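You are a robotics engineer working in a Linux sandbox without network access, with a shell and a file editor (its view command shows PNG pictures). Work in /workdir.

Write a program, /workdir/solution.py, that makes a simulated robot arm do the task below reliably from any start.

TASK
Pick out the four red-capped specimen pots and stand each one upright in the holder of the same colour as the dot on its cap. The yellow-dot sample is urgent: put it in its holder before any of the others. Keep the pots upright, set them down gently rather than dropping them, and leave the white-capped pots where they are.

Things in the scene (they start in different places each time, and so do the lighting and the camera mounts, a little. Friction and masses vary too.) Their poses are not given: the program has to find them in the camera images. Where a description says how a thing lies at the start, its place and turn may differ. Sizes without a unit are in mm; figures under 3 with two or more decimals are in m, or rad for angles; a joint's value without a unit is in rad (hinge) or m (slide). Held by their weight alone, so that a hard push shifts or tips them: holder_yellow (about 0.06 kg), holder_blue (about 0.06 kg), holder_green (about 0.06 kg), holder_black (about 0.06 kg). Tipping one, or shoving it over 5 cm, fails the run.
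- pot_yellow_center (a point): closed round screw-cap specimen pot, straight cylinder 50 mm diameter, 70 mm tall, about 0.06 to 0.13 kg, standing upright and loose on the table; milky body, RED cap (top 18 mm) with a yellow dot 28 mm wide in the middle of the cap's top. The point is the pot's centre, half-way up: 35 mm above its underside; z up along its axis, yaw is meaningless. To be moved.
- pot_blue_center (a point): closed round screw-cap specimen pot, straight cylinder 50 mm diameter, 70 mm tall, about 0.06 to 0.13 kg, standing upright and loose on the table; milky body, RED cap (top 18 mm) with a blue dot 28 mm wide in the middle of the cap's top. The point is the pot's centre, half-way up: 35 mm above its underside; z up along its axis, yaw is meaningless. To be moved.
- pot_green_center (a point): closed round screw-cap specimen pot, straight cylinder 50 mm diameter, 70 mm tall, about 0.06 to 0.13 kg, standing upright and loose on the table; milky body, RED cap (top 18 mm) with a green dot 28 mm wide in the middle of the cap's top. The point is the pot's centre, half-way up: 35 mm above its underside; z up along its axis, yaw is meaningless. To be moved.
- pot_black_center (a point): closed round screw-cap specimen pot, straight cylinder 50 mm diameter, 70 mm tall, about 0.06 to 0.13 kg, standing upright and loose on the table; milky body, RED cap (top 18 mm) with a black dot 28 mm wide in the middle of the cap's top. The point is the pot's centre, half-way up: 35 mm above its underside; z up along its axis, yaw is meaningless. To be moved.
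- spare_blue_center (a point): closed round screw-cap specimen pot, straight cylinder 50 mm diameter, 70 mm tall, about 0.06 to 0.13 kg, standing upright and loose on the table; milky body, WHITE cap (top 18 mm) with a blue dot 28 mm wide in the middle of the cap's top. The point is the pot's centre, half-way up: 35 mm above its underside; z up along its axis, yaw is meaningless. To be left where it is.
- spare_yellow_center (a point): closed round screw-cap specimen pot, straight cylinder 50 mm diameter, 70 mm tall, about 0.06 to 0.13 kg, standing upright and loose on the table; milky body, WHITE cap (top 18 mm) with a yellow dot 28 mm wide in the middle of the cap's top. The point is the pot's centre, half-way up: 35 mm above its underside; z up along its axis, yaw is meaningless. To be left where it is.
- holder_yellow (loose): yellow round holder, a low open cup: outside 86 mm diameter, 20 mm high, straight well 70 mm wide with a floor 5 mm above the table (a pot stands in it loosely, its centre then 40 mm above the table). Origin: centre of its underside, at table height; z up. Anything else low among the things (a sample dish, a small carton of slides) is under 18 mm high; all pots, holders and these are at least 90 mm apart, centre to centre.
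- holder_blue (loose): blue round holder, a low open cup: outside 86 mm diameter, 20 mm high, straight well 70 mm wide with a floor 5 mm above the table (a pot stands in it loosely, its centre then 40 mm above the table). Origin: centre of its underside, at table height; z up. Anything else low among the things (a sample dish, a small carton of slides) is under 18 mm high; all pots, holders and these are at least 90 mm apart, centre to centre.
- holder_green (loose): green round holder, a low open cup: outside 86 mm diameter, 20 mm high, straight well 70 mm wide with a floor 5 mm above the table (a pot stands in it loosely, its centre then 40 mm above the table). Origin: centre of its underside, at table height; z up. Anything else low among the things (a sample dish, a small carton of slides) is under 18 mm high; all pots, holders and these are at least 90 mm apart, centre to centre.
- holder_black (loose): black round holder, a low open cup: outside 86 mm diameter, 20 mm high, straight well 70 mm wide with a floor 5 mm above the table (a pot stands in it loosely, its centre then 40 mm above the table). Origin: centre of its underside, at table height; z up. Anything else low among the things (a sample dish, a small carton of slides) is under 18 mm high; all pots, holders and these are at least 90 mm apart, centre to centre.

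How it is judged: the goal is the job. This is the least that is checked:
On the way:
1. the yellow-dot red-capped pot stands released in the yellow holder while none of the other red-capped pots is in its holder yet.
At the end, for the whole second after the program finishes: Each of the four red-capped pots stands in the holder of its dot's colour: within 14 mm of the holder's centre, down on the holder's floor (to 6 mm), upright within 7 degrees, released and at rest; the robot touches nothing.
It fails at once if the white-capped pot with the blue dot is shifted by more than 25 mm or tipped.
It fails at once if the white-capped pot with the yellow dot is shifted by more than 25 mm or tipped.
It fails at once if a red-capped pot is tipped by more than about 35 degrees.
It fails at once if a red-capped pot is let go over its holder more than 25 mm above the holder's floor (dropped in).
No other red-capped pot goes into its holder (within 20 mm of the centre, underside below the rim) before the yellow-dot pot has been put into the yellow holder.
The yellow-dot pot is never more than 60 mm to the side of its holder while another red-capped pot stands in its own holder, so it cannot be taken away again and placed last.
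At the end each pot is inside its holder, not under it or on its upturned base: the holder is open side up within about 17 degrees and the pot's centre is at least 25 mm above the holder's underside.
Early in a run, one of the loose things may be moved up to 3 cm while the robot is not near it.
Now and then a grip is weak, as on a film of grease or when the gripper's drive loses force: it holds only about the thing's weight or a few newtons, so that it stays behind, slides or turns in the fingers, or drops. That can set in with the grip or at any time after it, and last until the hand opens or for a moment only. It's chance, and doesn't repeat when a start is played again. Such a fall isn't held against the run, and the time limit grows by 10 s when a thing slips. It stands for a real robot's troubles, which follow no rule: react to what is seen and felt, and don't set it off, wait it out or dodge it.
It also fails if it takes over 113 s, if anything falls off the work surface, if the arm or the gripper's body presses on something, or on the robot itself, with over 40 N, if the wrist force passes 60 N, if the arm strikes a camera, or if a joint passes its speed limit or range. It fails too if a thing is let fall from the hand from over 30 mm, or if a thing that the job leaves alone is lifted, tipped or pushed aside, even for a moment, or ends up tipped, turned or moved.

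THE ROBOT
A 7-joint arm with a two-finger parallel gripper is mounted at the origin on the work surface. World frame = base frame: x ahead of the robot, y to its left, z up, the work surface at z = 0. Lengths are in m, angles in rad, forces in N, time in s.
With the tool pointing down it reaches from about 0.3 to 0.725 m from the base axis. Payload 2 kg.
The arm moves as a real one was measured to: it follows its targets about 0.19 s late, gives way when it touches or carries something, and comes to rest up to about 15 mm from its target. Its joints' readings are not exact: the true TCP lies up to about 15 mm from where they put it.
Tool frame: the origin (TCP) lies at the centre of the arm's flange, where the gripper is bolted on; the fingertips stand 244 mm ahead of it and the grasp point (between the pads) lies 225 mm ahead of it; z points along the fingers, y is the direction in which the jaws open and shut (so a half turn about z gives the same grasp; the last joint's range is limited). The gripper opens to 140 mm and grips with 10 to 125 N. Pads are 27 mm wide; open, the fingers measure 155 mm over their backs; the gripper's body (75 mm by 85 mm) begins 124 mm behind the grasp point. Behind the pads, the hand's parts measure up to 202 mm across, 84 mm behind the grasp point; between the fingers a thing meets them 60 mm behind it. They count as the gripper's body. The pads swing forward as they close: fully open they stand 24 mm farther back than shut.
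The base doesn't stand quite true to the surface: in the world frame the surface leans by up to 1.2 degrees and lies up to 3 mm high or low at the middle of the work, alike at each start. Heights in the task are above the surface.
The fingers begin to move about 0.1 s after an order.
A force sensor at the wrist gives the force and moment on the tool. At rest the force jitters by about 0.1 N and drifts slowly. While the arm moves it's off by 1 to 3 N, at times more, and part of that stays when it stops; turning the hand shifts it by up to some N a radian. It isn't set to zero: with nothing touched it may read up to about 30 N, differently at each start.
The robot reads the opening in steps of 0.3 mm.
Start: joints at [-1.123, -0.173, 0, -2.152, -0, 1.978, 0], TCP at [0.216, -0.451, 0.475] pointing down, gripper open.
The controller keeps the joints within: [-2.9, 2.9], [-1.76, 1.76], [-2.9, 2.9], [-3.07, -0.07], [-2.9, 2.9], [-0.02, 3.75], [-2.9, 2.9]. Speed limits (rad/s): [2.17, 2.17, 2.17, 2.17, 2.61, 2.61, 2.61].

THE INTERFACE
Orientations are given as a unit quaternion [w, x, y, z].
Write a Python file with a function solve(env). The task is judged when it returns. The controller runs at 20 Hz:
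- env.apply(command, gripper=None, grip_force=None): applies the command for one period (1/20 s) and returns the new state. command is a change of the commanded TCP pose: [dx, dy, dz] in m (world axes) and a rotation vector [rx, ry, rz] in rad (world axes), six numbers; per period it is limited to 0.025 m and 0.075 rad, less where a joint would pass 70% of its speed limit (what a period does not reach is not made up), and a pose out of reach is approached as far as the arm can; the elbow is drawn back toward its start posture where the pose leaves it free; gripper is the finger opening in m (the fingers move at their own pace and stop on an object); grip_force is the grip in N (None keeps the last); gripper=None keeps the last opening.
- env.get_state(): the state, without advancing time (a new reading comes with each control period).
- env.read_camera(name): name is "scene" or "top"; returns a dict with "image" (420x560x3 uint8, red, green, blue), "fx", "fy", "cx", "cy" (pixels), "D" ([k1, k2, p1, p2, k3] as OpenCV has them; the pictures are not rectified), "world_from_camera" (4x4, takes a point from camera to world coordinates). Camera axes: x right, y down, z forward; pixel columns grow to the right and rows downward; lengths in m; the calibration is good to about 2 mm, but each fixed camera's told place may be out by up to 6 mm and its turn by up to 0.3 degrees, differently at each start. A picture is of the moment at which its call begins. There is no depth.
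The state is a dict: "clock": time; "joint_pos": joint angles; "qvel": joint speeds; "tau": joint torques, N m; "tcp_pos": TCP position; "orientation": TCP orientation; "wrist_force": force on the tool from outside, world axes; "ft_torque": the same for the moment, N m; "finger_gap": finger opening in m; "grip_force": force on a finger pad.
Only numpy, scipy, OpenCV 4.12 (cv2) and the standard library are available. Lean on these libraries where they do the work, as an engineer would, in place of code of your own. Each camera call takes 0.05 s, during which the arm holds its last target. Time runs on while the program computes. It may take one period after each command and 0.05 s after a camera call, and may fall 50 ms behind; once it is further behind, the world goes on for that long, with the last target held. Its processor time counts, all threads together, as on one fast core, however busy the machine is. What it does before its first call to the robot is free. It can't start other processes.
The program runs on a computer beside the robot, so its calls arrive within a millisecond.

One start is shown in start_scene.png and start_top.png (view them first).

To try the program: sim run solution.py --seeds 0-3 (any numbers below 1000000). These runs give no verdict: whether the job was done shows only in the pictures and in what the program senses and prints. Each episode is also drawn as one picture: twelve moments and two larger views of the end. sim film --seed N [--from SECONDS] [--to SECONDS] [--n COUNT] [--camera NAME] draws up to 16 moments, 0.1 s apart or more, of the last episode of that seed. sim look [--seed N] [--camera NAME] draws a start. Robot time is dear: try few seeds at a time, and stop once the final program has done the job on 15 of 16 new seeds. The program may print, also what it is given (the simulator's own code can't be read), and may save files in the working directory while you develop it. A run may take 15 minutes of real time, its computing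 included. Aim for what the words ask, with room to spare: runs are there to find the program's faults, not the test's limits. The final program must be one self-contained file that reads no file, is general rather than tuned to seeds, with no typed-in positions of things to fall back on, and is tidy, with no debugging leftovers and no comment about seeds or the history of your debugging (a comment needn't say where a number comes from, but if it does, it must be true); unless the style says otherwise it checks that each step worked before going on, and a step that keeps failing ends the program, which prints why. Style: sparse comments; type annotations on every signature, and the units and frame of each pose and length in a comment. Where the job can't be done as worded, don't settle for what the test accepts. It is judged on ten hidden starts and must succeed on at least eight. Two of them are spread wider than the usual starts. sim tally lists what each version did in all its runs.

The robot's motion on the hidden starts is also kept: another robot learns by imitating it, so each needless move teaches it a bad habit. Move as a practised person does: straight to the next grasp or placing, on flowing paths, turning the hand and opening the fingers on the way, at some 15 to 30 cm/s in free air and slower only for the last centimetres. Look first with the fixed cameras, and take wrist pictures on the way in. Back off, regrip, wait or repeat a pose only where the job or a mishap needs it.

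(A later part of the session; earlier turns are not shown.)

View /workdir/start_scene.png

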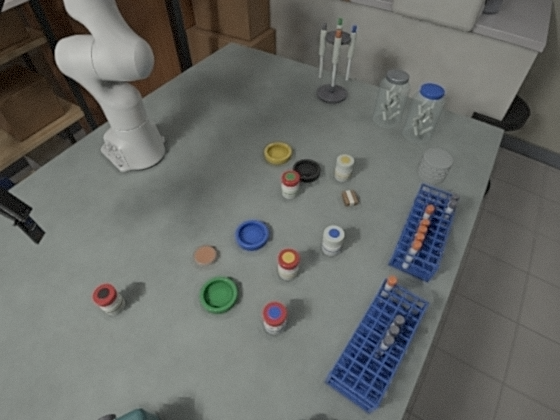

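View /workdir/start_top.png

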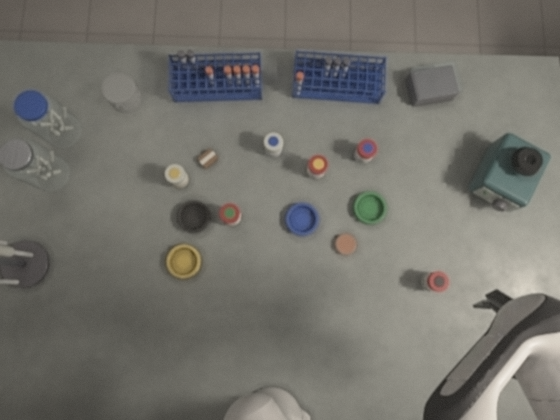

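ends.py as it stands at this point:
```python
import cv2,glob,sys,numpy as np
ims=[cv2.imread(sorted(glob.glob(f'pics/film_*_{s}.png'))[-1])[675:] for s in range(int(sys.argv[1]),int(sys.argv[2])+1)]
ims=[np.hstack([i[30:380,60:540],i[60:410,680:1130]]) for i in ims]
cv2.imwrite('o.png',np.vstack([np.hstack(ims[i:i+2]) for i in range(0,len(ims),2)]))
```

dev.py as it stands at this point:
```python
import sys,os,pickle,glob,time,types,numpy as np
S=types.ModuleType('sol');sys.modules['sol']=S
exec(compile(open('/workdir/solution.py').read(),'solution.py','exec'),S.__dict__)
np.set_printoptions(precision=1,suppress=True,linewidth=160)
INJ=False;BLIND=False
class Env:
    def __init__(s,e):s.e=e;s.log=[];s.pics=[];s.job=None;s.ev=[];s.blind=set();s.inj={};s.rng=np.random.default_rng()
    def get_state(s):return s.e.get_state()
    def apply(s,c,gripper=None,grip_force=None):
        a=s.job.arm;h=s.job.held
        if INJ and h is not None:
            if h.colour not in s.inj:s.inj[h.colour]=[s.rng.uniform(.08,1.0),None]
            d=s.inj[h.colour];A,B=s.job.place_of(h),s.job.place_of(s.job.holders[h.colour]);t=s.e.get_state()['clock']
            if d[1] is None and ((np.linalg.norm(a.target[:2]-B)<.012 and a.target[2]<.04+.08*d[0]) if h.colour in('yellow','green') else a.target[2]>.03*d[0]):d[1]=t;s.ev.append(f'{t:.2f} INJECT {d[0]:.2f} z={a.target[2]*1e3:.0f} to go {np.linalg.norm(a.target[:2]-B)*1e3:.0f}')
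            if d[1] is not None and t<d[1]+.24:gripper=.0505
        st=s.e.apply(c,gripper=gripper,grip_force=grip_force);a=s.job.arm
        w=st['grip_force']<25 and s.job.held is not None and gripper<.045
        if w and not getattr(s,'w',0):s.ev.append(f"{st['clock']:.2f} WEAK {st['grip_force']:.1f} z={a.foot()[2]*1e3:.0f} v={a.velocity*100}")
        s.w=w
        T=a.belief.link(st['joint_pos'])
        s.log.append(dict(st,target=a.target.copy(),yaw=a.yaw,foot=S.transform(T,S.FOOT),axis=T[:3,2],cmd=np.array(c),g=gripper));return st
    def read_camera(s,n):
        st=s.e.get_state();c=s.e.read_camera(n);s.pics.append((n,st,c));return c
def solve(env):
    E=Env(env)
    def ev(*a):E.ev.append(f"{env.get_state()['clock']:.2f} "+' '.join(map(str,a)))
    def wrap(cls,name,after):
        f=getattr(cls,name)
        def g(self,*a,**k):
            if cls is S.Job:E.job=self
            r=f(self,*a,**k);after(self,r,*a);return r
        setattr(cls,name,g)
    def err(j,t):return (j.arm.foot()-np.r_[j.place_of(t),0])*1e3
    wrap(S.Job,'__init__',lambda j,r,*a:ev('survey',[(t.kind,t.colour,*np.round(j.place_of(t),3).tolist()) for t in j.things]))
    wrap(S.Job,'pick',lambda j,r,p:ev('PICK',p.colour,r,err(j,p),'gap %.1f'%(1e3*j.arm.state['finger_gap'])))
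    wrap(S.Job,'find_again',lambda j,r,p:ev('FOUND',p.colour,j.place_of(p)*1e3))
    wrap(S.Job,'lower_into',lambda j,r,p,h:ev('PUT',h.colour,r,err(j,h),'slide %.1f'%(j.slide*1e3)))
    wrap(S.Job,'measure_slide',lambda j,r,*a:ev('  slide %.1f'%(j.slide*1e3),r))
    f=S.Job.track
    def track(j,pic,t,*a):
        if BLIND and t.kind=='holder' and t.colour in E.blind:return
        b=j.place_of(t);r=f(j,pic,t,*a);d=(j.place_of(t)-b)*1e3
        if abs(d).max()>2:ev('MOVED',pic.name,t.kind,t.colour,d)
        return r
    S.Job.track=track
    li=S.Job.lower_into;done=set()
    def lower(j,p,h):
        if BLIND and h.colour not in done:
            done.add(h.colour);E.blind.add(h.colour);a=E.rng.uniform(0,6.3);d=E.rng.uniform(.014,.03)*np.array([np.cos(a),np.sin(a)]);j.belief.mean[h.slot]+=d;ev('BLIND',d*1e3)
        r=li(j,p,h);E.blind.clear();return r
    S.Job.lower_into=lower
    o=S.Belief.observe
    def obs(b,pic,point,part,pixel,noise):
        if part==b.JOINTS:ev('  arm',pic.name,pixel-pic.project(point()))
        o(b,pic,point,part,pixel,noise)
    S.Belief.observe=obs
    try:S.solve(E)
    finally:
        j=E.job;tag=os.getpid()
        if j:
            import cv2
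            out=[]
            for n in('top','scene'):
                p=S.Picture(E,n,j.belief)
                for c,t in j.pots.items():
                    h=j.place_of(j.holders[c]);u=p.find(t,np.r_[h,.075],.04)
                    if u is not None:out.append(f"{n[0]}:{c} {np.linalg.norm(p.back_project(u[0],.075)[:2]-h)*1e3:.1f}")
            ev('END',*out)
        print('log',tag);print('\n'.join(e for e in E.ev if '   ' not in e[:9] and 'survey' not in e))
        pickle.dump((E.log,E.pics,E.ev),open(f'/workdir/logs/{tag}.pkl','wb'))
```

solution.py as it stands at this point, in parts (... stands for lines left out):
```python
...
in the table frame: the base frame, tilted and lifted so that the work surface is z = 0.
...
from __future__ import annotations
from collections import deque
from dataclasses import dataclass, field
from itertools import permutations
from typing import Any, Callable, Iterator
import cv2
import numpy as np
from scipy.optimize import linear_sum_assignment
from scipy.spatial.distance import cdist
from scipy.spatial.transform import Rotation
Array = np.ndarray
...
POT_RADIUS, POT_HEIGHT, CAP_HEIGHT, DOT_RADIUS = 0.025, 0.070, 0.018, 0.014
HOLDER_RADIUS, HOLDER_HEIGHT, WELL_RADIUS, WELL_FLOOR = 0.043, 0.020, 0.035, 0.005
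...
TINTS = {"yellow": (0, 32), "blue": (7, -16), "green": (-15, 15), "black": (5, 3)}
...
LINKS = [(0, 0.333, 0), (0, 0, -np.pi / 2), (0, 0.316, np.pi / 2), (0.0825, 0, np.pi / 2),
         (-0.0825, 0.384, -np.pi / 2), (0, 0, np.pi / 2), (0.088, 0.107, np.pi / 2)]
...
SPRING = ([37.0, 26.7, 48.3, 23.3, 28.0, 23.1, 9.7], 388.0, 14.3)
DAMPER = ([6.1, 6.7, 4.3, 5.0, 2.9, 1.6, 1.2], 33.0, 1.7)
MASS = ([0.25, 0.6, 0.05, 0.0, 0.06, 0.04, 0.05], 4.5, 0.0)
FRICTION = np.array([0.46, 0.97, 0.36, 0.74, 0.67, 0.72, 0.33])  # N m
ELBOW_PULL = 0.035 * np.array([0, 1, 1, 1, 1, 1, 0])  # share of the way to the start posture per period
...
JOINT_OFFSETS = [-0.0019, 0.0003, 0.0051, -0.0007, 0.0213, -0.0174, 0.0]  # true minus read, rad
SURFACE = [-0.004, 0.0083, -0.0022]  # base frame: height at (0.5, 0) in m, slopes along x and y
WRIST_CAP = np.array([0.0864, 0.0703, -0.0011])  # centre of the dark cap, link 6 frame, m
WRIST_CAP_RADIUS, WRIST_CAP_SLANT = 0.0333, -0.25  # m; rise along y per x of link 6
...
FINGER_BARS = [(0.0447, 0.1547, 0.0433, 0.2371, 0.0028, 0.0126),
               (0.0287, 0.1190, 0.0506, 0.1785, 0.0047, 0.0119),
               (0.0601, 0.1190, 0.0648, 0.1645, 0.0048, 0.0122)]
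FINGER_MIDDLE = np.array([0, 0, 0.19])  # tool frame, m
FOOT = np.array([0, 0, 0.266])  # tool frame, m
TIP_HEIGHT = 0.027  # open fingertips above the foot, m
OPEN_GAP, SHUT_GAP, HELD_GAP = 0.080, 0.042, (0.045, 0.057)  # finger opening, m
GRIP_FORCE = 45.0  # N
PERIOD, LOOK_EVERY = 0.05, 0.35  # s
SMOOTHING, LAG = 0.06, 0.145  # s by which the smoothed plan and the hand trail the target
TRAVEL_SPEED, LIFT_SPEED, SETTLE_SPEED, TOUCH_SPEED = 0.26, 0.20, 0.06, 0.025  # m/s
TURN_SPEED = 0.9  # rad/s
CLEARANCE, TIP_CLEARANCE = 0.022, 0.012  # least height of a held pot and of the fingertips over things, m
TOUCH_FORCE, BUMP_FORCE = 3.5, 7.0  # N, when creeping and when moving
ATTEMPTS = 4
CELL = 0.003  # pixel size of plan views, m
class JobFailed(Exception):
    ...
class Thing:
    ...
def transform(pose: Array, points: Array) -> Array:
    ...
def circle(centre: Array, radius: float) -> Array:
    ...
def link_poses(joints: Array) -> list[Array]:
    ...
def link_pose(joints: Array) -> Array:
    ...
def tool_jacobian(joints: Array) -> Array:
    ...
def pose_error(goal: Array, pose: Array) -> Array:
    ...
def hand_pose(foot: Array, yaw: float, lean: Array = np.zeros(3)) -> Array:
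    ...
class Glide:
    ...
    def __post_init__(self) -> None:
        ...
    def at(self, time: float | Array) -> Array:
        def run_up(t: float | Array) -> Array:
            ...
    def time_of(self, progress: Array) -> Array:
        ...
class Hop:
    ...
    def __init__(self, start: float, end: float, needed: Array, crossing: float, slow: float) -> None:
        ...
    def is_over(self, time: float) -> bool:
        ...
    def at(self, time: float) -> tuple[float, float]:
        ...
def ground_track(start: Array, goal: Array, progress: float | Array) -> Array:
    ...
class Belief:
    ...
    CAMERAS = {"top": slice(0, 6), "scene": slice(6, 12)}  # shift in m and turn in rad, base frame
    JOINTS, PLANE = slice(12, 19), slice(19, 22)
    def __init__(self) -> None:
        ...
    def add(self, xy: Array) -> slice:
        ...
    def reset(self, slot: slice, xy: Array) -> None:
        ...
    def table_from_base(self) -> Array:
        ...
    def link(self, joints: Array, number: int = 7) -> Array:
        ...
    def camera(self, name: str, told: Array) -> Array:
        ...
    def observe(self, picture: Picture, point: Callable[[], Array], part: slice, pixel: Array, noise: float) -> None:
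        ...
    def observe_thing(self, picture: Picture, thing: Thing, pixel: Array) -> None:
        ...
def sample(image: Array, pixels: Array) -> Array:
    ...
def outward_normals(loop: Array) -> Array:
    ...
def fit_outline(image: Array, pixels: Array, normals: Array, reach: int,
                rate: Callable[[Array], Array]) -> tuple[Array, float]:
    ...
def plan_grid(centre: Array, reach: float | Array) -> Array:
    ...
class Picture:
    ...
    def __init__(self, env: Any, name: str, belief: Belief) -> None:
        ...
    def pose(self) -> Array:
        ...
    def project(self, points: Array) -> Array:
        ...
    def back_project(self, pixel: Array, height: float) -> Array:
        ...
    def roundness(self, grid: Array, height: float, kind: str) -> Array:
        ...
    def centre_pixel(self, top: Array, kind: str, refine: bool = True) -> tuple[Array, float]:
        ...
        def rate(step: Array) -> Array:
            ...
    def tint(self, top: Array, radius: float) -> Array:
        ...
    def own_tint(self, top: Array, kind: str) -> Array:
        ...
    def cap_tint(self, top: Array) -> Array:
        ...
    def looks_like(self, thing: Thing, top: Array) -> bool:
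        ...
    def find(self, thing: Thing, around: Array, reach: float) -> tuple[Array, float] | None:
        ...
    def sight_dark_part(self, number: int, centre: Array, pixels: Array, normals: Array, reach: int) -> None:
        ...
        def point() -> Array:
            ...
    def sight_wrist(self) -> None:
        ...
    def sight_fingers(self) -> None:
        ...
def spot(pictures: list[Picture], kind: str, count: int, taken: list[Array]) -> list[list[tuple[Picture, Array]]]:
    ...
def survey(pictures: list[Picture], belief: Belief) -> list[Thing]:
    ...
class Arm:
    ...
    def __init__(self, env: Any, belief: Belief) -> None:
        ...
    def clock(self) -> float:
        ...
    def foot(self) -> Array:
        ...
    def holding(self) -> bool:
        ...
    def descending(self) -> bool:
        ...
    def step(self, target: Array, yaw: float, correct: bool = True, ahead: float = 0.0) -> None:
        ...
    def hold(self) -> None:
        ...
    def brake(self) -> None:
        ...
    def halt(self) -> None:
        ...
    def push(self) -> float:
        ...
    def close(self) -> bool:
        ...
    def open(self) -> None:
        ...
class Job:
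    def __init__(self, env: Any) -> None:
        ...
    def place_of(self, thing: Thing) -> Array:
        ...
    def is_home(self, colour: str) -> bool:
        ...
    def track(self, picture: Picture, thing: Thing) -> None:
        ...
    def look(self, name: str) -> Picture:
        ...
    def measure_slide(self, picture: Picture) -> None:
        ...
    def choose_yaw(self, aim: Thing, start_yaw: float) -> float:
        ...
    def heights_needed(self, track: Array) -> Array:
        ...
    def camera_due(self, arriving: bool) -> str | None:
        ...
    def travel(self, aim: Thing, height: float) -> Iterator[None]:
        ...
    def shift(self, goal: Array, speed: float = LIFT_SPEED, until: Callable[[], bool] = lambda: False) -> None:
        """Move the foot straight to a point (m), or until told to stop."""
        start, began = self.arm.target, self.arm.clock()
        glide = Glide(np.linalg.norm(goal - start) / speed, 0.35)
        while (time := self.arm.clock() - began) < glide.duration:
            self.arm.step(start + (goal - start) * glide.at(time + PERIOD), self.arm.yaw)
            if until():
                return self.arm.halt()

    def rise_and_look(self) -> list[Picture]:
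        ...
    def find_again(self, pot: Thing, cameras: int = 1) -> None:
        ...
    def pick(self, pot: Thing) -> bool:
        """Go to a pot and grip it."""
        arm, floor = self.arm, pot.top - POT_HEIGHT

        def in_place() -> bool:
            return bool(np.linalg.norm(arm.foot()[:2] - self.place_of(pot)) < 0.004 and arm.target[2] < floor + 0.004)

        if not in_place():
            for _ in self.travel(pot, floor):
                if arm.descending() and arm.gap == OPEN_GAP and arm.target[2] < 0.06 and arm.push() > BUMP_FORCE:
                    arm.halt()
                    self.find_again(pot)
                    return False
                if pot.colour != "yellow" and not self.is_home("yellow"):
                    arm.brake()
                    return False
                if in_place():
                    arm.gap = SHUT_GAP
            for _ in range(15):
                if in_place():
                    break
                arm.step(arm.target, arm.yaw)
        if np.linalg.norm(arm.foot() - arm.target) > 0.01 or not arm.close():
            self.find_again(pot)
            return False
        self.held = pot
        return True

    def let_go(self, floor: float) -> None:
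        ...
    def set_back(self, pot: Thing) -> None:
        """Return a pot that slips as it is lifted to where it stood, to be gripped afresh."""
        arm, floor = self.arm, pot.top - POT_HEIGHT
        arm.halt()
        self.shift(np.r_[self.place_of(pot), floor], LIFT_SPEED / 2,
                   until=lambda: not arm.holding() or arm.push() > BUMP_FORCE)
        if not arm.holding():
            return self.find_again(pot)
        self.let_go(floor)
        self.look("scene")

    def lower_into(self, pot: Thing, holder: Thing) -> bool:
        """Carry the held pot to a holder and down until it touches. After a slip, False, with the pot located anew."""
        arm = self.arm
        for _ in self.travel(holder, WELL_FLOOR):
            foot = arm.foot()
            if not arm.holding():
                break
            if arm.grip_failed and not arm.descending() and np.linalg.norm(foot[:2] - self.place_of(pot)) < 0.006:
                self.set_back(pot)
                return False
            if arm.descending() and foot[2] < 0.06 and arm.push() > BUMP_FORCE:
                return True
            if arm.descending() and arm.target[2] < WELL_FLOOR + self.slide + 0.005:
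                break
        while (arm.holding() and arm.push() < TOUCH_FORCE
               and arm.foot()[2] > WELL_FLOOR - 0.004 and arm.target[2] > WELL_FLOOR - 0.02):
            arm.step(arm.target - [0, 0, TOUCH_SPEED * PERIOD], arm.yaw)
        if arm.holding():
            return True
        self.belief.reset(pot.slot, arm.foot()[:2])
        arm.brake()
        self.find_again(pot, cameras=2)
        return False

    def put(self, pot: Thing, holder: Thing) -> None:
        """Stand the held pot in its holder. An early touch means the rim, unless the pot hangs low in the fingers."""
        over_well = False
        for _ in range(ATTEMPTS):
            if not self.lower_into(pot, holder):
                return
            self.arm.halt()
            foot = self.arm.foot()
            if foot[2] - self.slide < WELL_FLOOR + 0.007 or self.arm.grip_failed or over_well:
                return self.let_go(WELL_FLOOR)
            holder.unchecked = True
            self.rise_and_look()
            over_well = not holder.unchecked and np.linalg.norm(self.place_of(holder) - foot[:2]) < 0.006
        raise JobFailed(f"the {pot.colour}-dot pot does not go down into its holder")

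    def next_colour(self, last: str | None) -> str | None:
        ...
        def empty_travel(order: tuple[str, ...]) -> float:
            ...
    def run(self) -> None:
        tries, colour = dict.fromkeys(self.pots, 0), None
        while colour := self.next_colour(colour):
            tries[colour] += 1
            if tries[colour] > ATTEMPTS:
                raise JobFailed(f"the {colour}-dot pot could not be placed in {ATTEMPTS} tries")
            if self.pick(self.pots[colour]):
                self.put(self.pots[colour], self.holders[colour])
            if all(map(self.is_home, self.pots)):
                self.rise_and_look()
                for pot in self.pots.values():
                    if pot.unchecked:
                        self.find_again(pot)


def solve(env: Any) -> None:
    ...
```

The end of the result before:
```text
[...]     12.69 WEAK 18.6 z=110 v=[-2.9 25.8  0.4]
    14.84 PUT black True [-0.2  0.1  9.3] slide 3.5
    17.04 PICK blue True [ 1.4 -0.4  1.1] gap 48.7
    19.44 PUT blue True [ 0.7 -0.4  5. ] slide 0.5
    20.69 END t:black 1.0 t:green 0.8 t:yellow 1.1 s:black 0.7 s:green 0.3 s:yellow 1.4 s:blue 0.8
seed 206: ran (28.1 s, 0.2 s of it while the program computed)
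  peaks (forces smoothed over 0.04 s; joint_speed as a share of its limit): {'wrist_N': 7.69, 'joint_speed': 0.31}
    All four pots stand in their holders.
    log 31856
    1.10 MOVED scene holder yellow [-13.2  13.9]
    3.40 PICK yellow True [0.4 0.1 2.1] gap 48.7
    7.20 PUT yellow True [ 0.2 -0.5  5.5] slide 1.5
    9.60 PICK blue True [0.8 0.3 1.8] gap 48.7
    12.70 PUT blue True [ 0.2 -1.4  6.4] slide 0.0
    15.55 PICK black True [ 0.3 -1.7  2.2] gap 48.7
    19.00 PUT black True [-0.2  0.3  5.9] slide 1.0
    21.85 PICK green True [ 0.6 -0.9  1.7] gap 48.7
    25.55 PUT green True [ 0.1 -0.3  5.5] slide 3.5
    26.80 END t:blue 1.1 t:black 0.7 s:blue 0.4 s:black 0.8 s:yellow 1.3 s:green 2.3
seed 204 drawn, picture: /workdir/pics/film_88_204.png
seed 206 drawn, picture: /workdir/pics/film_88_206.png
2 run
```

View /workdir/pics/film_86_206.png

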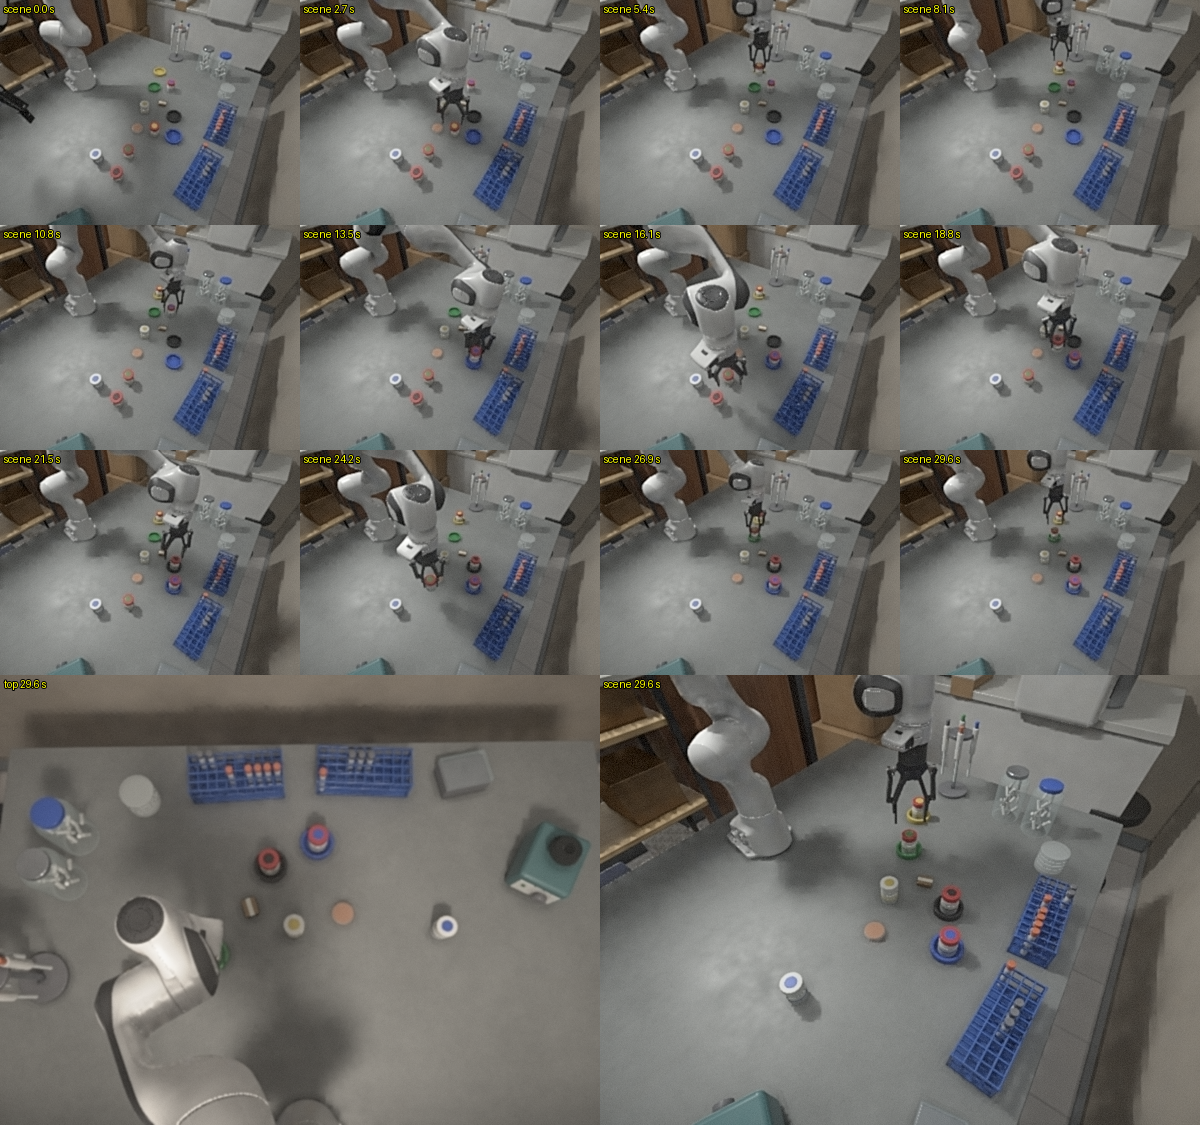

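```bash
cd /workdir; python3 - <<'E'
s=open('solution.py').read()
def rep(a,b):
    global s
    assert a in s,a
    s=s.replace(a,b)
rep('''        arm.halt()
        self.shift(np.r_[self.place_of(pot), floor], LIFT_SPEED / 2,
''','''        print(f"The {pot.colour}-dot pot slips as it is lifted; setting it back.")
        self.shift(np.r_[self.place_of(pot), floor], SETTLE_SPEED / 1.5,
''')
rep('''        self.belief.reset(pot.slot, arm.foot()[:2])
        arm.brake()''','''        print(f"The {pot.colour}-dot pot has slipped out of the fingers.")
        self.belief.reset(pot.slot, arm.foot()[:2])
        arm.brake()''')
rep('''            holder.unchecked = True
''','''            print(f"The {pot.colour}-dot pot touched down early; lifting it to look at the holder.")
            holder.unchecked = True
''')
rep('''            if self.pick(self.pots[colour]):
                self.put(self.pots[colour], self.holders[colour])
''','''            if self.pick(self.pots[colour]):
                self.put(self.pots[colour], self.holders[colour])
            else:
                print(f"The {colour}-dot pot was not gripped.")
''')
open('solution.py','w').write(s)
s=open('dev.py').read()
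s=s.replace("INJ=False","INJ=True").replace("((np.linalg.norm(a.target[:2]-B)<.012 and a.target[2]<.04+.08*d[0]) if h.colour in('yellow','green') else a.target[2]>.03*d[0])","a.target[2]>.03*d[0]").replace("t<d[1]+.24","t<d[1]+.04")
open('inj.py','w').write(s)
E
sim run inj.py --seeds 24-25 | grep -v printed
```

```text
seed 24: ran (32.66 s, 0.16 s of it while the program computed)
  peaks (forces smoothed over 0.04 s; joint_speed as a share of its limit): {'wrist_N': 9.49, 'joint_speed': 0.37}
    The yellow-dot pot slips as it is lifted; setting it back.
    The green-dot pot slips as it is lifted; setting it back.
    All four pots stand in their holders.
    log 8685
    3.96 PICK yellow True [ 1.1 -0.5  1.7] gap 48.7
    4.16 INJECT 0.30 z=13 to go 392
    4.31 WEAK 0.0 z=5 v=[ 0.  -0.  18.1]
    5.46 PUT yellow False [-73.  385.    7.4] slide 0.0
    6.86 PICK yellow True [1.3 0.4 1.3] gap 48.7
    10.21 PUT yellow True [ 0.3 -0.1  6.1] slide 0.0
    12.66 PICK black True [ 1.  -0.9  2.3] gap 48.7
    12.91 INJECT 0.50 z=21 to go 276
    15.51 PUT black True [-0.1 -1.1 13.2] slide 7.0
    18.41 PICK green True [ 1.3 -0.3  1. ] gap 48.7
    18.71 INJECT 0.77 z=30 to go 202
    18.86 WEAK 0.0 z=7 v=[ 0.   0.  19.9]
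    19.81 PUT green False [ -46.2 -197.2   31.2] slide 0.0
    21.21 PICK green True [1.4 0.2 0.7] gap 48.7
    24.11 PUT green True [-0.2  0.6  4.9] slide 1.0
    26.51 PICK blue True [2.1 0.2 0.1] gap 48.7
    26.76 INJECT 0.63 z=21 to go 289
    29.36 PUT blue True [ 0.2 -0.2 11. ] slide 9.5
    31.26 FOUND blue [370.9 360.9]
    31.36 END t:blue 2.0 t:black 1.1 t:yellow 1.3 t:green 1.0 s:blue 0.8 s:black 0.6 s:yellow 1.2 s:green 1.4
seed 25: ran (34.4 s, 0.15 s of it while the program computed)
  peaks (forces smoothed over 0.04 s; joint_speed as a share of its limit): {'wrist_N': 11.38, 'joint_speed': 0.33}
    The yellow-dot pot slips as it is lifted; setting it back.
    The black-dot pot slips as it is lifted; setting it back.
    The green-dot pot slips as it is lifted; setting it back.
    The blue-dot pot slips as it is lifted; setting it back.
    All four pots stand in their holders.
    log 8686
    2.65 PICK yellow True [0.8 0.5 2.1] gap 48.7
    2.80 INJECT 0.12 z=7 to go 439
    2.95 WEAK 0.0 z=2 v=[-0.1  0.6 15.3]
    4.05 MOVED scene holder black [-15.   19.6]
    4.05 PUT yellow False [ 114.2 -425.2    3.7] slide 0.0
    4.35 PICK yellow True [-0.5  0.6  1.4] gap 48.7
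    7.85 PUT yellow True [ 0.3 -0.7  4.1] slide 3.0
    9.95 PICK black True [1.3 0.2 2.5] gap 48.7
    10.25 INJECT 0.84 z=30 to go 290
    10.40 WEAK 0.0 z=8 v=[-1.1  6.  19.9]
    11.60 PUT black False [  54.8 -281.9   31.2] slide 0.0
    13.00 PICK black True [1.2 0.1 0.7] gap 48.7
    15.85 PUT black True [-0.3 -0.4  4.9] slide 1.5
    17.95 PICK green True [0.7 0.3 2. ] gap 48.7
    18.15 INJECT 0.27 z=13 to go 248
    18.30 WEAK 0.0 z=4 v=[ 0.6 -1.4 18. ]
    19.65 PUT green False [-101.9  225.8    7.7] slide 0.0
    21.05 PICK green True [0.9 0.9 1.2] gap 48.7
    23.65 PUT green True [-0.3 -1.1  5.7] slide 2.0
    26.30 PICK blue True [ 0.8 -0.8  1.2] gap 48.7
    26.50 INJECT 0.33 z=13 to go 482
    26.65 WEAK 0.0 z=3 v=[-0.6 -2.  18. ]
    28.00 PUT blue False [147.3 459.8   6.7] slide 0.0
    28.30 PICK blue True [-0.1  0.9 -0.5] gap 48.7
    31.85 PUT blue True [0.4 0.4 3.2] slide 0.0
    33.10 END t:black 1.3 t:yellow 5.2 t:green 2.2 s:black 3.1 s:yellow 4.8 s:blue 0.1 s:green 1.9
seed 24 drawn, picture: /workdir/pics/film_90_24.png
seed 25 drawn, picture: /workdir/pics/film_90_25.png
2 run
```

```bash
cd /workdir; python3 - <<'E'
s=open('solution.py').read()
a='''        self.let_go(floor)
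        self.look("scene")
'''
assert a in s
s=s.replace(a,a+'''        if np.linalg.norm(self.place_of(pot) - arm.foot()[:2]) < 0.008:
            self.shift(np.r_[self.place_of(pot), floor], SETTLE_SPEED)
''')
a='''        if not in_place():
            for _ in self.travel'''
assert a in s
s=s.replace(a,'''        if np.linalg.norm(arm.target - np.r_[self.place_of(pot), floor]) > 0.004:
            for _ in self.travel''')
a='''            for _ in range(15):
                if in_place():
                    break
                arm.step(arm.target, arm.yaw)
'''
assert a in s
s=s.replace(a,'''        for _ in range(10):
            if in_place():
                break
            arm.step(arm.target, arm.yaw)
''')
open('solution.py','w').write(s)
E
sim run inj.py --seeds 26 | grep -v printed; md5sum solution.py; for r in 300-303 304-307; do sim run solution.py --seeds $r | grep -v -e printed -e drawn; done; python3 ends.py 300 307
```

View /workdir/o.png

```text
seed 26: ran (31.84 s, 0.19 s of it while the program computed)
  peaks (forces smoothed over 0.04 s; joint_speed as a share of its limit): {'wrist_N': 9.39, 'joint_speed': 0.39}
    The yellow-dot pot slips as it is lifted; setting it back.
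    The green-dot pot slips as it is lifted; setting it back.
    The black-dot pot slips as it is lifted; setting it back.
    All four pots stand in their holders.
    log 15648
    1.14 MOVED scene pot blue [-27.5   1.9]
    3.24 PICK yellow True [ 0.  -0.5  1.2] gap 48.7
    3.39 INJECT 0.17 z=8 to go 364
    3.54 WEAK 0.1 z=2 v=[ 0.   0.  15.3]
    5.24 PUT yellow False [-127.1 -341.6   -0. ] slide 0.0
    5.54 PICK yellow True [ 2.5 -0.5  1.3] gap 48.7
    8.79 PUT yellow True [ 0.2 -1.6  5.9] slide 0.0
    11.24 PICK green True [0.1 2.  1.9] gap 48.7
    11.54 INJECT 0.73 z=30 to go 323
    11.69 WEAK 0.0 z=8 v=[ 1.3 -4.8 19.9]
    13.74 PUT green False [-80.4 309.7   0.8] slide 0.0
    14.04 PICK green True [0.6 0.3 0.9] gap 48.7
    16.99 PUT green True [-0.1 -0.4  5.3] slide 0.0
    19.09 PICK black True [ 1.2 -0.6  0.9] gap 48.7
    19.39 INJECT 0.84 z=30 to go 122
    19.54 WEAK 0.1 z=7 v=[ 3.6 -2.7 17.1]
    21.29 PUT black False [-95.1  72.    0.7] slide 0.0
    21.59 PICK black True [1.1 0.2 0.9] gap 48.7
    23.64 PUT black True [-0.3 -0.9  6.1] slide 0.5
    25.89 PICK blue True [ 1.3 -1.2  1.4] gap 48.7
    26.14 INJECT 0.58 z=21 to go 426
    29.34 PUT blue True [-0.2 -0.5 10.8] slide 10.0
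    30.54 END t:black 1.1 t:green 0.3 t:yellow 2.0 s:black 0.4 s:green 0.5 s:blue 3.4 s:yellow 1.7
seed 26 drawn, picture: /workdir/pics/film_91_26.png
1 run
c19d9501377a2a5af5407781481902b7  solution.py
seed 300: ran (28.41 s, 0.16 s of it while the program computed)
  peaks (forces smoothed over 0.04 s; joint_speed as a share of its limit): {'wrist_N': 9.11, 'joint_speed': 0.44}
    The yellow-dot pot slips as it is lifted; setting it back.
    The blue-dot pot slips as it is lifted; setting it back.
    All four pots stand in their holders.
seed 301: ran (25.17 s, 0.17 s of it while the program computed)
  peaks (forces smoothed over 0.04 s; joint_speed as a share of its limit): {'wrist_N': 7.29, 'joint_speed': 0.45}
    All four pots stand in their holders.
seed 302: ran (25.91 s, 0.16 s of it while the program computed)
  peaks (forces smoothed over 0.04 s; joint_speed as a share of its limit): {'wrist_N': 7.68, 'joint_speed': 0.42}
    All four pots stand in their holders.
seed 303: ran (24.97 s, 0.17 s of it while the program computed)
  peaks (forces smoothed over 0.04 s; joint_speed as a share of its limit): {'wrist_N': 7.62, 'joint_speed': 0.44}
    All four pots stand in their holders.
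4 run
seed 304: ran (25.24 s, 0.14 s of it while the program computed)
  peaks (forces smoothed over 0.04 s; joint_speed as a share of its limit): {'wrist_N': 9.99, 'joint_speed': 0.36}
    All four pots stand in their holders.
seed 305: ran (23.55 s, 0.15 s of it while the program computed)
  peaks (forces smoothed over 0.04 s; joint_speed as a share of its limit): {'wrist_N': 8.25, 'joint_speed': 0.47}
    All four pots stand in their holders.
seed 306: ran (24.42 s, 0.17 s of it while the program computed)
  peaks (forces smoothed over 0.04 s; joint_speed as a share of its limit): {'wrist_N': 7.28, 'joint_speed': 0.47}
    All four pots stand in their holders.
seed 307: ran (25.35 s, 0.15 s of it while the program computed)
  peaks (forces smoothed over 0.04 s; joint_speed as a share of its limit): {'wrist_N': 8.84, 'joint_speed': 0.51}
    All four pots stand in their holders.
4 run
```

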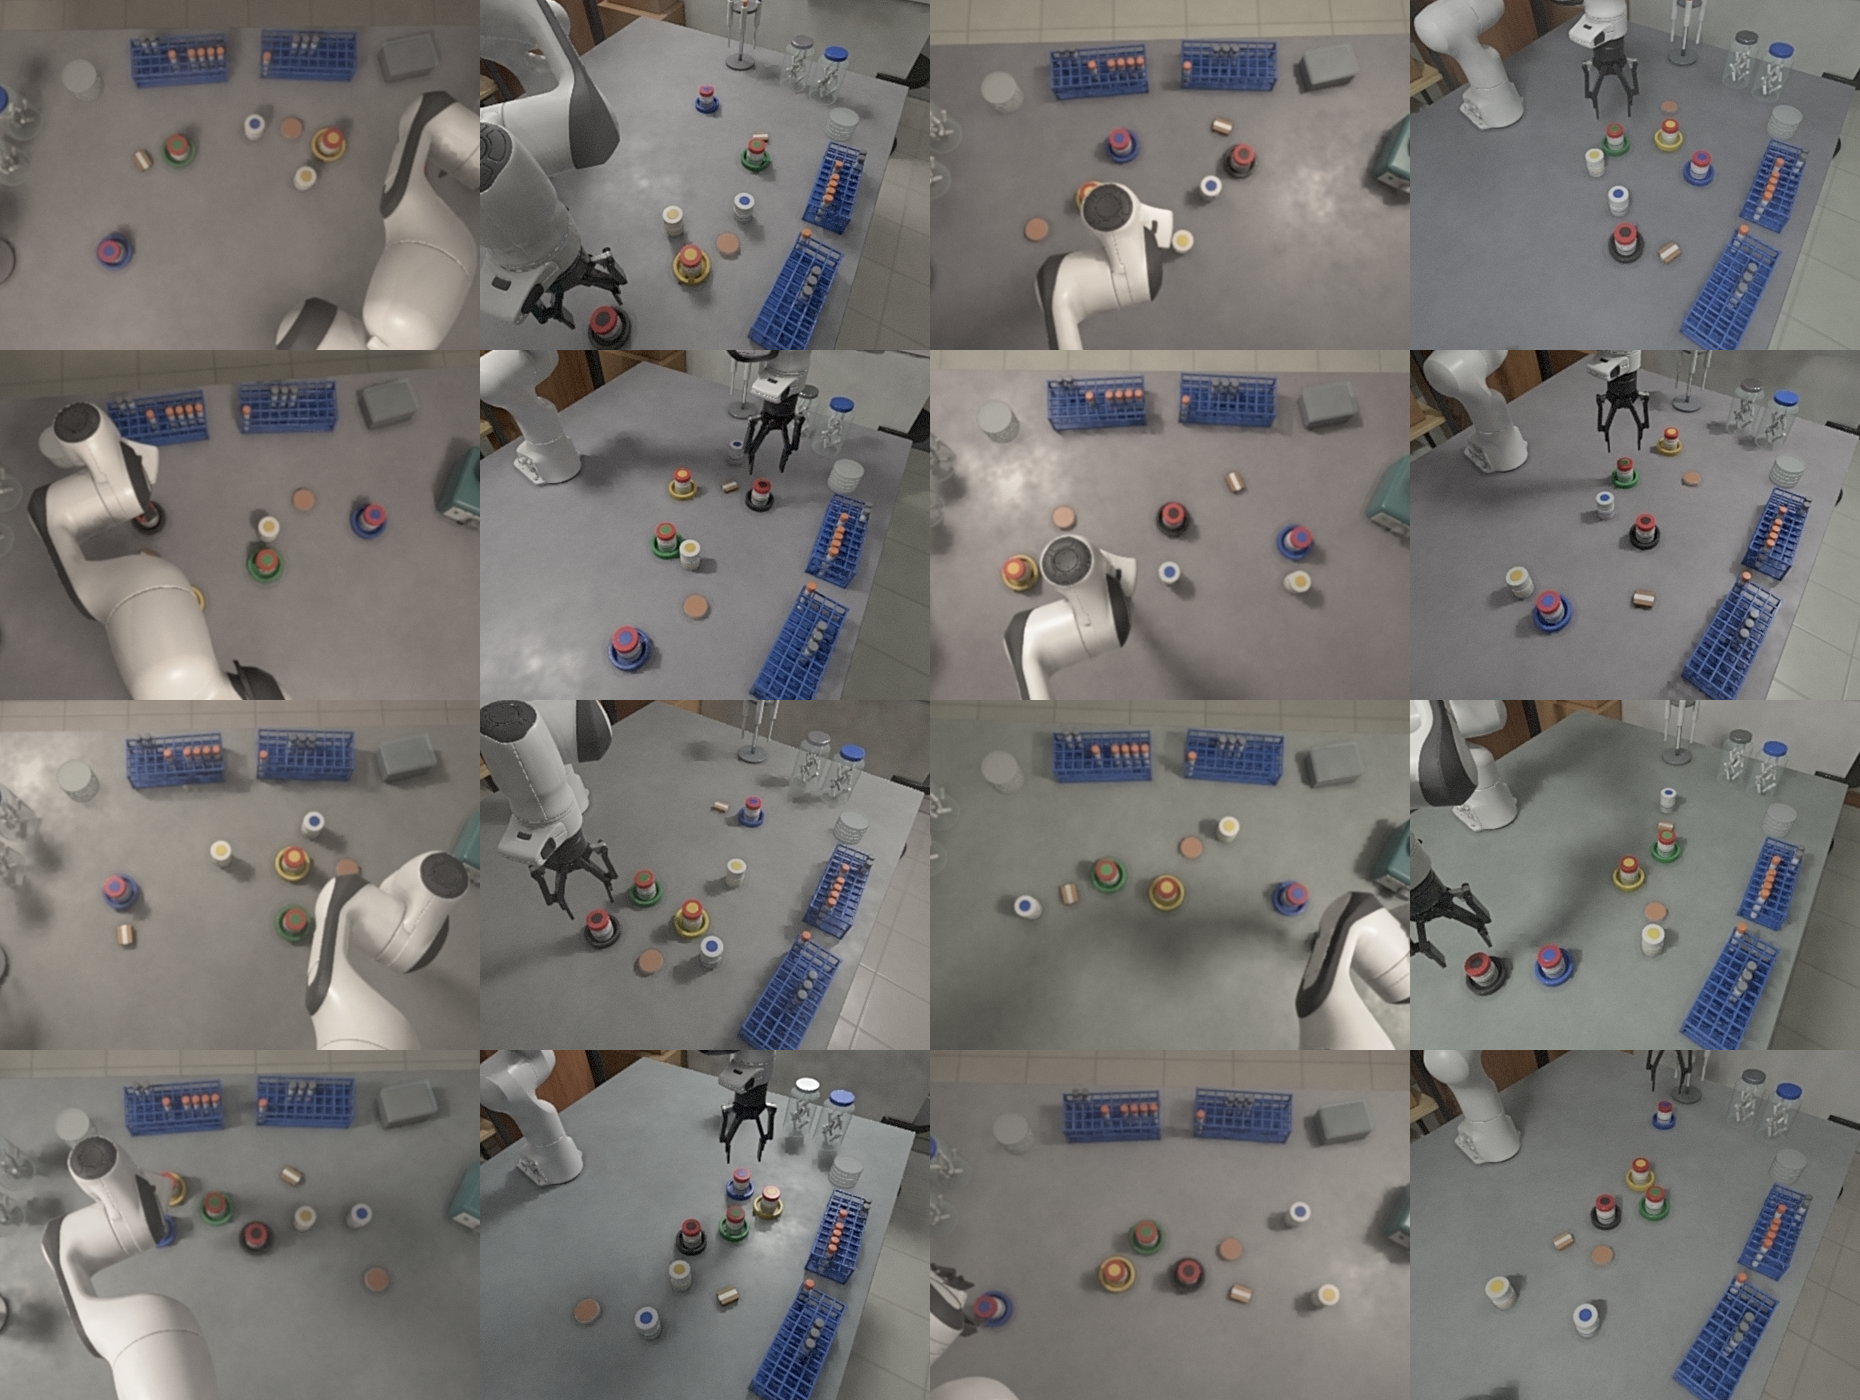

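```bash
cd /workdir; for r in 308-311 312-315; do sim run solution.py --seeds $r | grep -v -e printed -e drawn; done; python3 ends.py 308 315; md5sum solution.py; sim tally | tail -25
```

View /workdir/o.png

```text
seed 308: ran (26.0 s, 0.15 s of it while the program computed)
  peaks (forces smoothed over 0.04 s; joint_speed as a share of its limit): {'wrist_N': 8.68, 'joint_speed': 0.5}
    All four pots stand in their holders.
seed 309: ran (22.41 s, 0.16 s of it while the program computed)
  peaks (forces smoothed over 0.04 s; joint_speed as a share of its limit): {'wrist_N': 8.75, 'joint_speed': 0.52}
    All four pots stand in their holders.
seed 310: ran (24.62 s, 0.17 s of it while the program computed)
  peaks (forces smoothed over 0.04 s; joint_speed as a share of its limit): {'wrist_N': 7.27, 'joint_speed': 0.48}
    All four pots stand in their holders.
seed 311: ran (22.57 s, 0.17 s of it while the program computed)
  peaks (forces smoothed over 0.04 s; joint_speed as a share of its limit): {'wrist_N': 7.37, 'joint_speed': 0.48}
    All four pots stand in their holders.
4 run
seed 312: ran (23.72 s, 0.17 s of it while the program computed)
  peaks (forces smoothed over 0.04 s; joint_speed as a share of its limit): {'wrist_N': 8.14, 'joint_speed': 0.43}
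    All four pots stand in their holders.
seed 313: ran (24.42 s, 0.17 s of it while the program computed)
  peaks (forces smoothed over 0.04 s; joint_speed as a share of its limit): {'wrist_N': 7.86, 'joint_speed': 0.51}
    All four pots stand in their holders.
seed 314: ran (27.38 s, 0.18 s of it while the program computed)
  peaks (forces smoothed over 0.04 s; joint_speed as a share of its limit): {'wrist_N': 8.35, 'joint_speed': 0.34}
    All four pots stand in their holders.
seed 315: ran (25.72 s, 0.17 s of it while the program computed)
  peaks (forces smoothed over 0.04 s; joint_speed as a share of its limit): {'wrist_N': 8.03, 'joint_speed': 0.42}
    All four pots stand in their holders.
4 run
c19d9501377a2a5af5407781481902b7  solution.py
versions 1-2: 42 runs
version 3, probe2.py: 3 runs, on seeds 0-2; peak wrist force 1 N, highest fall 0 mm, largest shift of a thing to be left alone 0 mm
version 4, probe3.py: 5 runs, on seeds 3-7; peak wrist force 2 N, highest fall 0 mm, largest shift of a thing to be left alone 0 mm
version 5, dev.py: 2 runs, on seeds 0-1; peak wrist force 30 N, highest fall 3 mm, largest shift of a thing to be left alone 0 mm
version 6, dev.py: 4 runs, on seeds 0-3; peak wrist force 8 N, highest fall 0 mm, largest shift of a thing to be left alone 0 mm
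version 7, dev.py: 8 runs, on seeds 4-11; peak wrist force 9 N, highest fall 0 mm, largest shift of a thing to be left alone 0 mm
version 8, inj.py: 6 runs, on seeds 12-17; peak wrist force 11 N, highest fall 82 mm, largest shift of a thing to be left alone 0 mm
version 9, inj.py: 2 runs, on seeds 12-13; peak wrist force 43 N, highest fall 44 mm, largest shift of a thing to be left alone 0 mm
version 10, blind.py: 2 runs, on seeds 14-15; peak wrist force 13 N, highest fall 0 mm, largest shift of a thing to be left alone 0 mm
version 11, dev.py: 6 runs, on seeds 20-23,204,206; peak wrist force 8 N, highest fall 0 mm, largest shift of a thing to be left alone 0 mm
version 12, solution.py: 8 runs, on seeds 200-207; peak wrist force 27 N, highest fall 0 mm, largest shift of a thing to be left alone 0 mm
version 13, inj.py: 3 runs, on seeds 24-26; peak wrist force 11 N, highest fall 1 mm, largest shift of a thing to be left alone 0 mm
version 14, solution.py as it stands: 16 runs, on seeds 300-315; peak wrist force 10 N, highest fall 0 mm, largest shift of a thing to be left alone 0 mm
```

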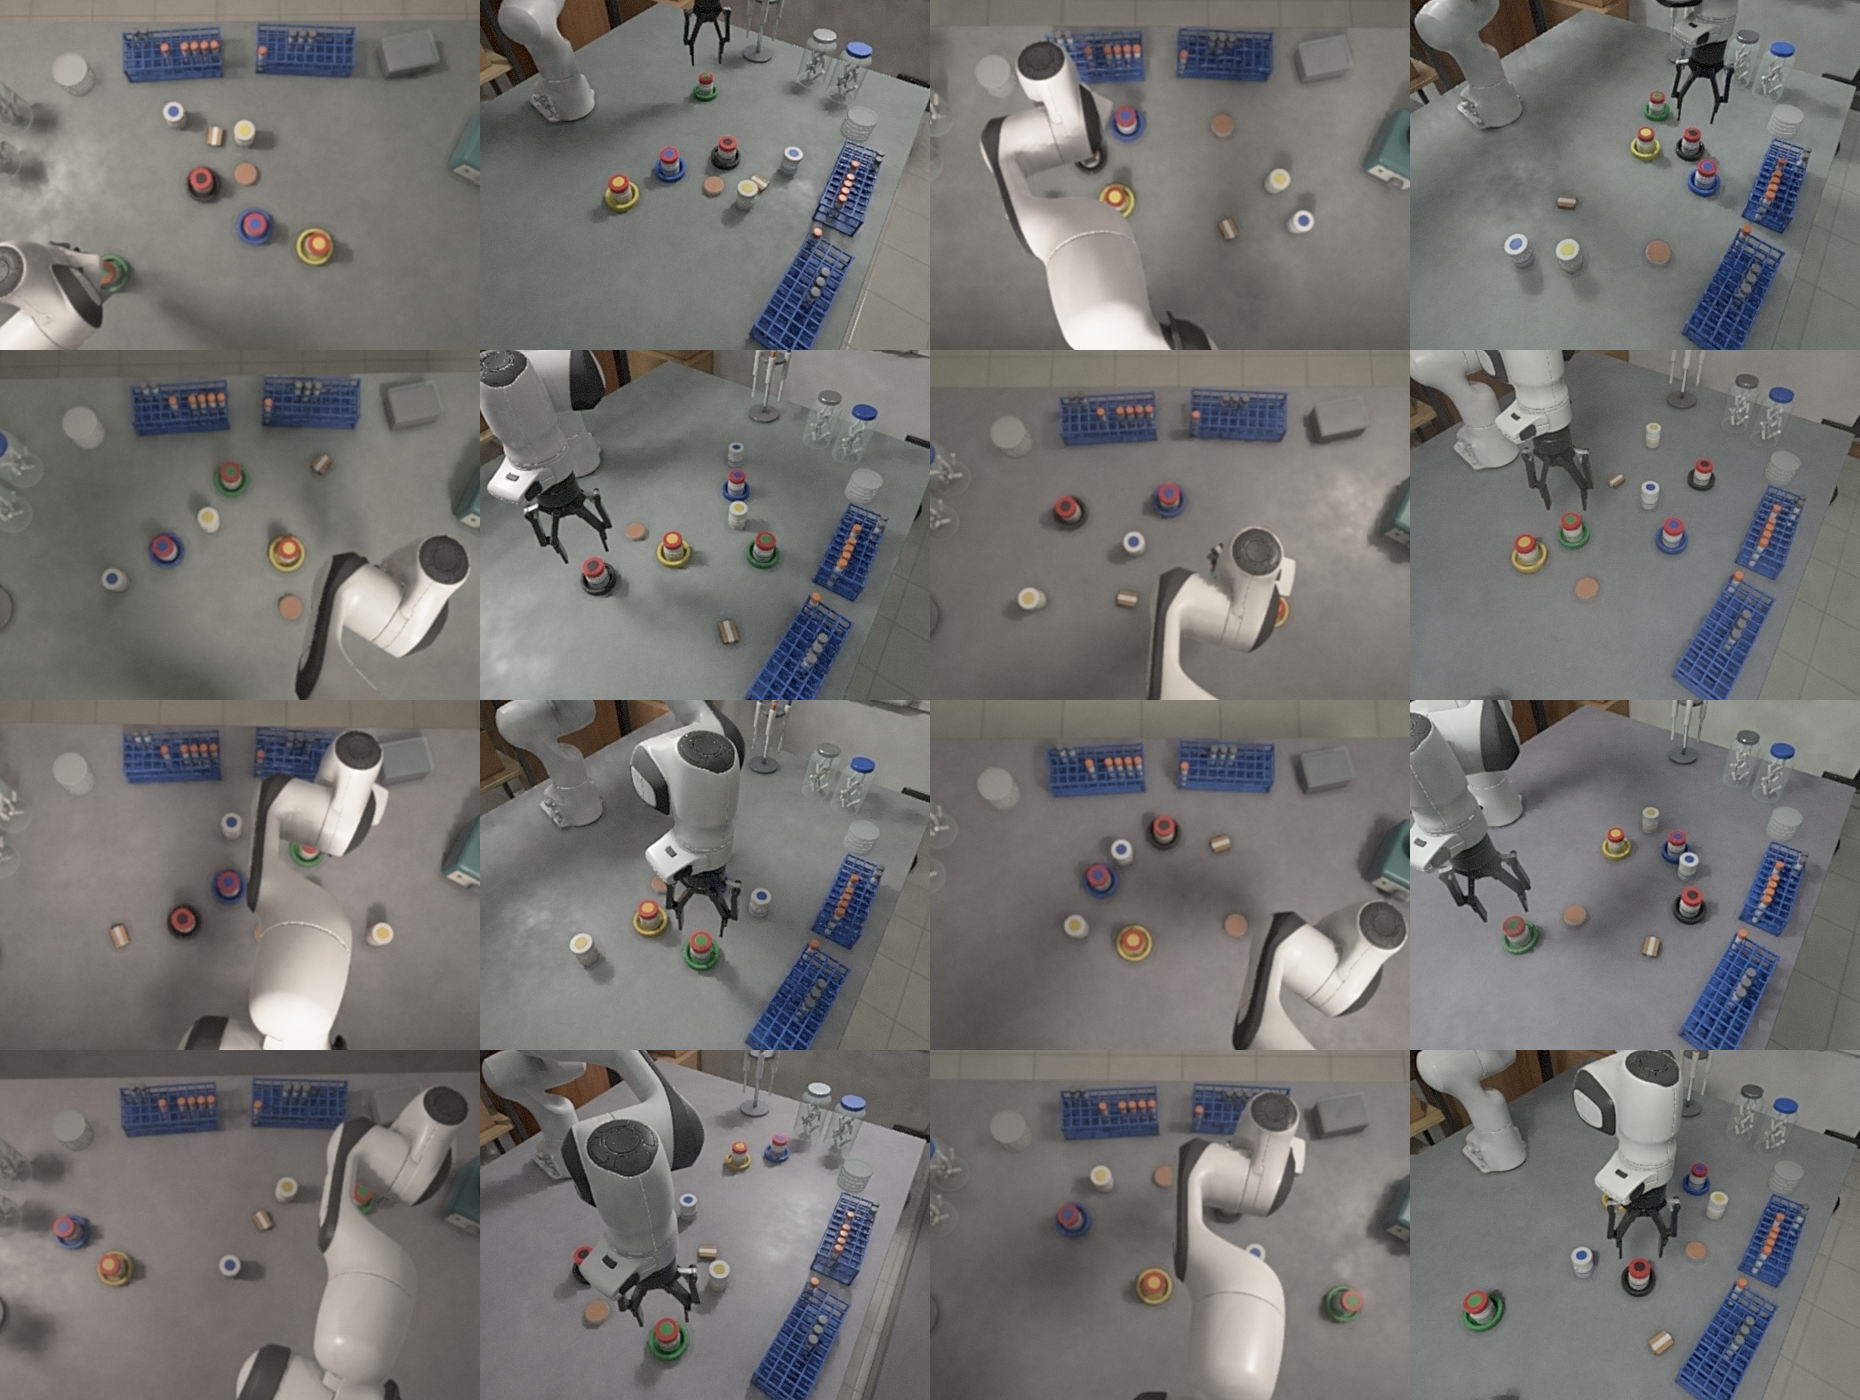

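```bash
cd /workdir; python3 - <<'E'
import ast,re
s=open('solution.py').read();t=ast.parse(s)
for n in ast.walk(t):
    if isinstance(n,ast.FunctionDef):
        if n.returns is None or any(a.annotation is None and a.arg!='self' for a in n.args.args):print('annot',n.name)
        if len(re.findall(r'\b'+n.name+r'\b',s))<2:print('once',n.name)
print([w for w in set(re.findall(r'\b[A-Z_]{4,}\b',s)) if len(re.findall(r'\b'+w+r'\b',s))<2],len(s.splitlines()),re.findall(r'(?i)seed|debug|[^.\w ]open\(',s))
E
mkdir -p dev_files; for f in *; do case $f in solution.py|start_*|pics|dev_files) ;; *) mv $f dev_files/;; esac; done; ls; md5sum solution.py
```

```text
once __post_init__
['CHAIN_APPROX_NONE', 'BORDER_REPLICATE', 'INTER_LINEAR', 'RETR_LIST'] 852 []
dev_files
pics
solution.py
start_scene.png
start_top.png
c19d9501377a2a5af5407781481902b7  solution.py
```

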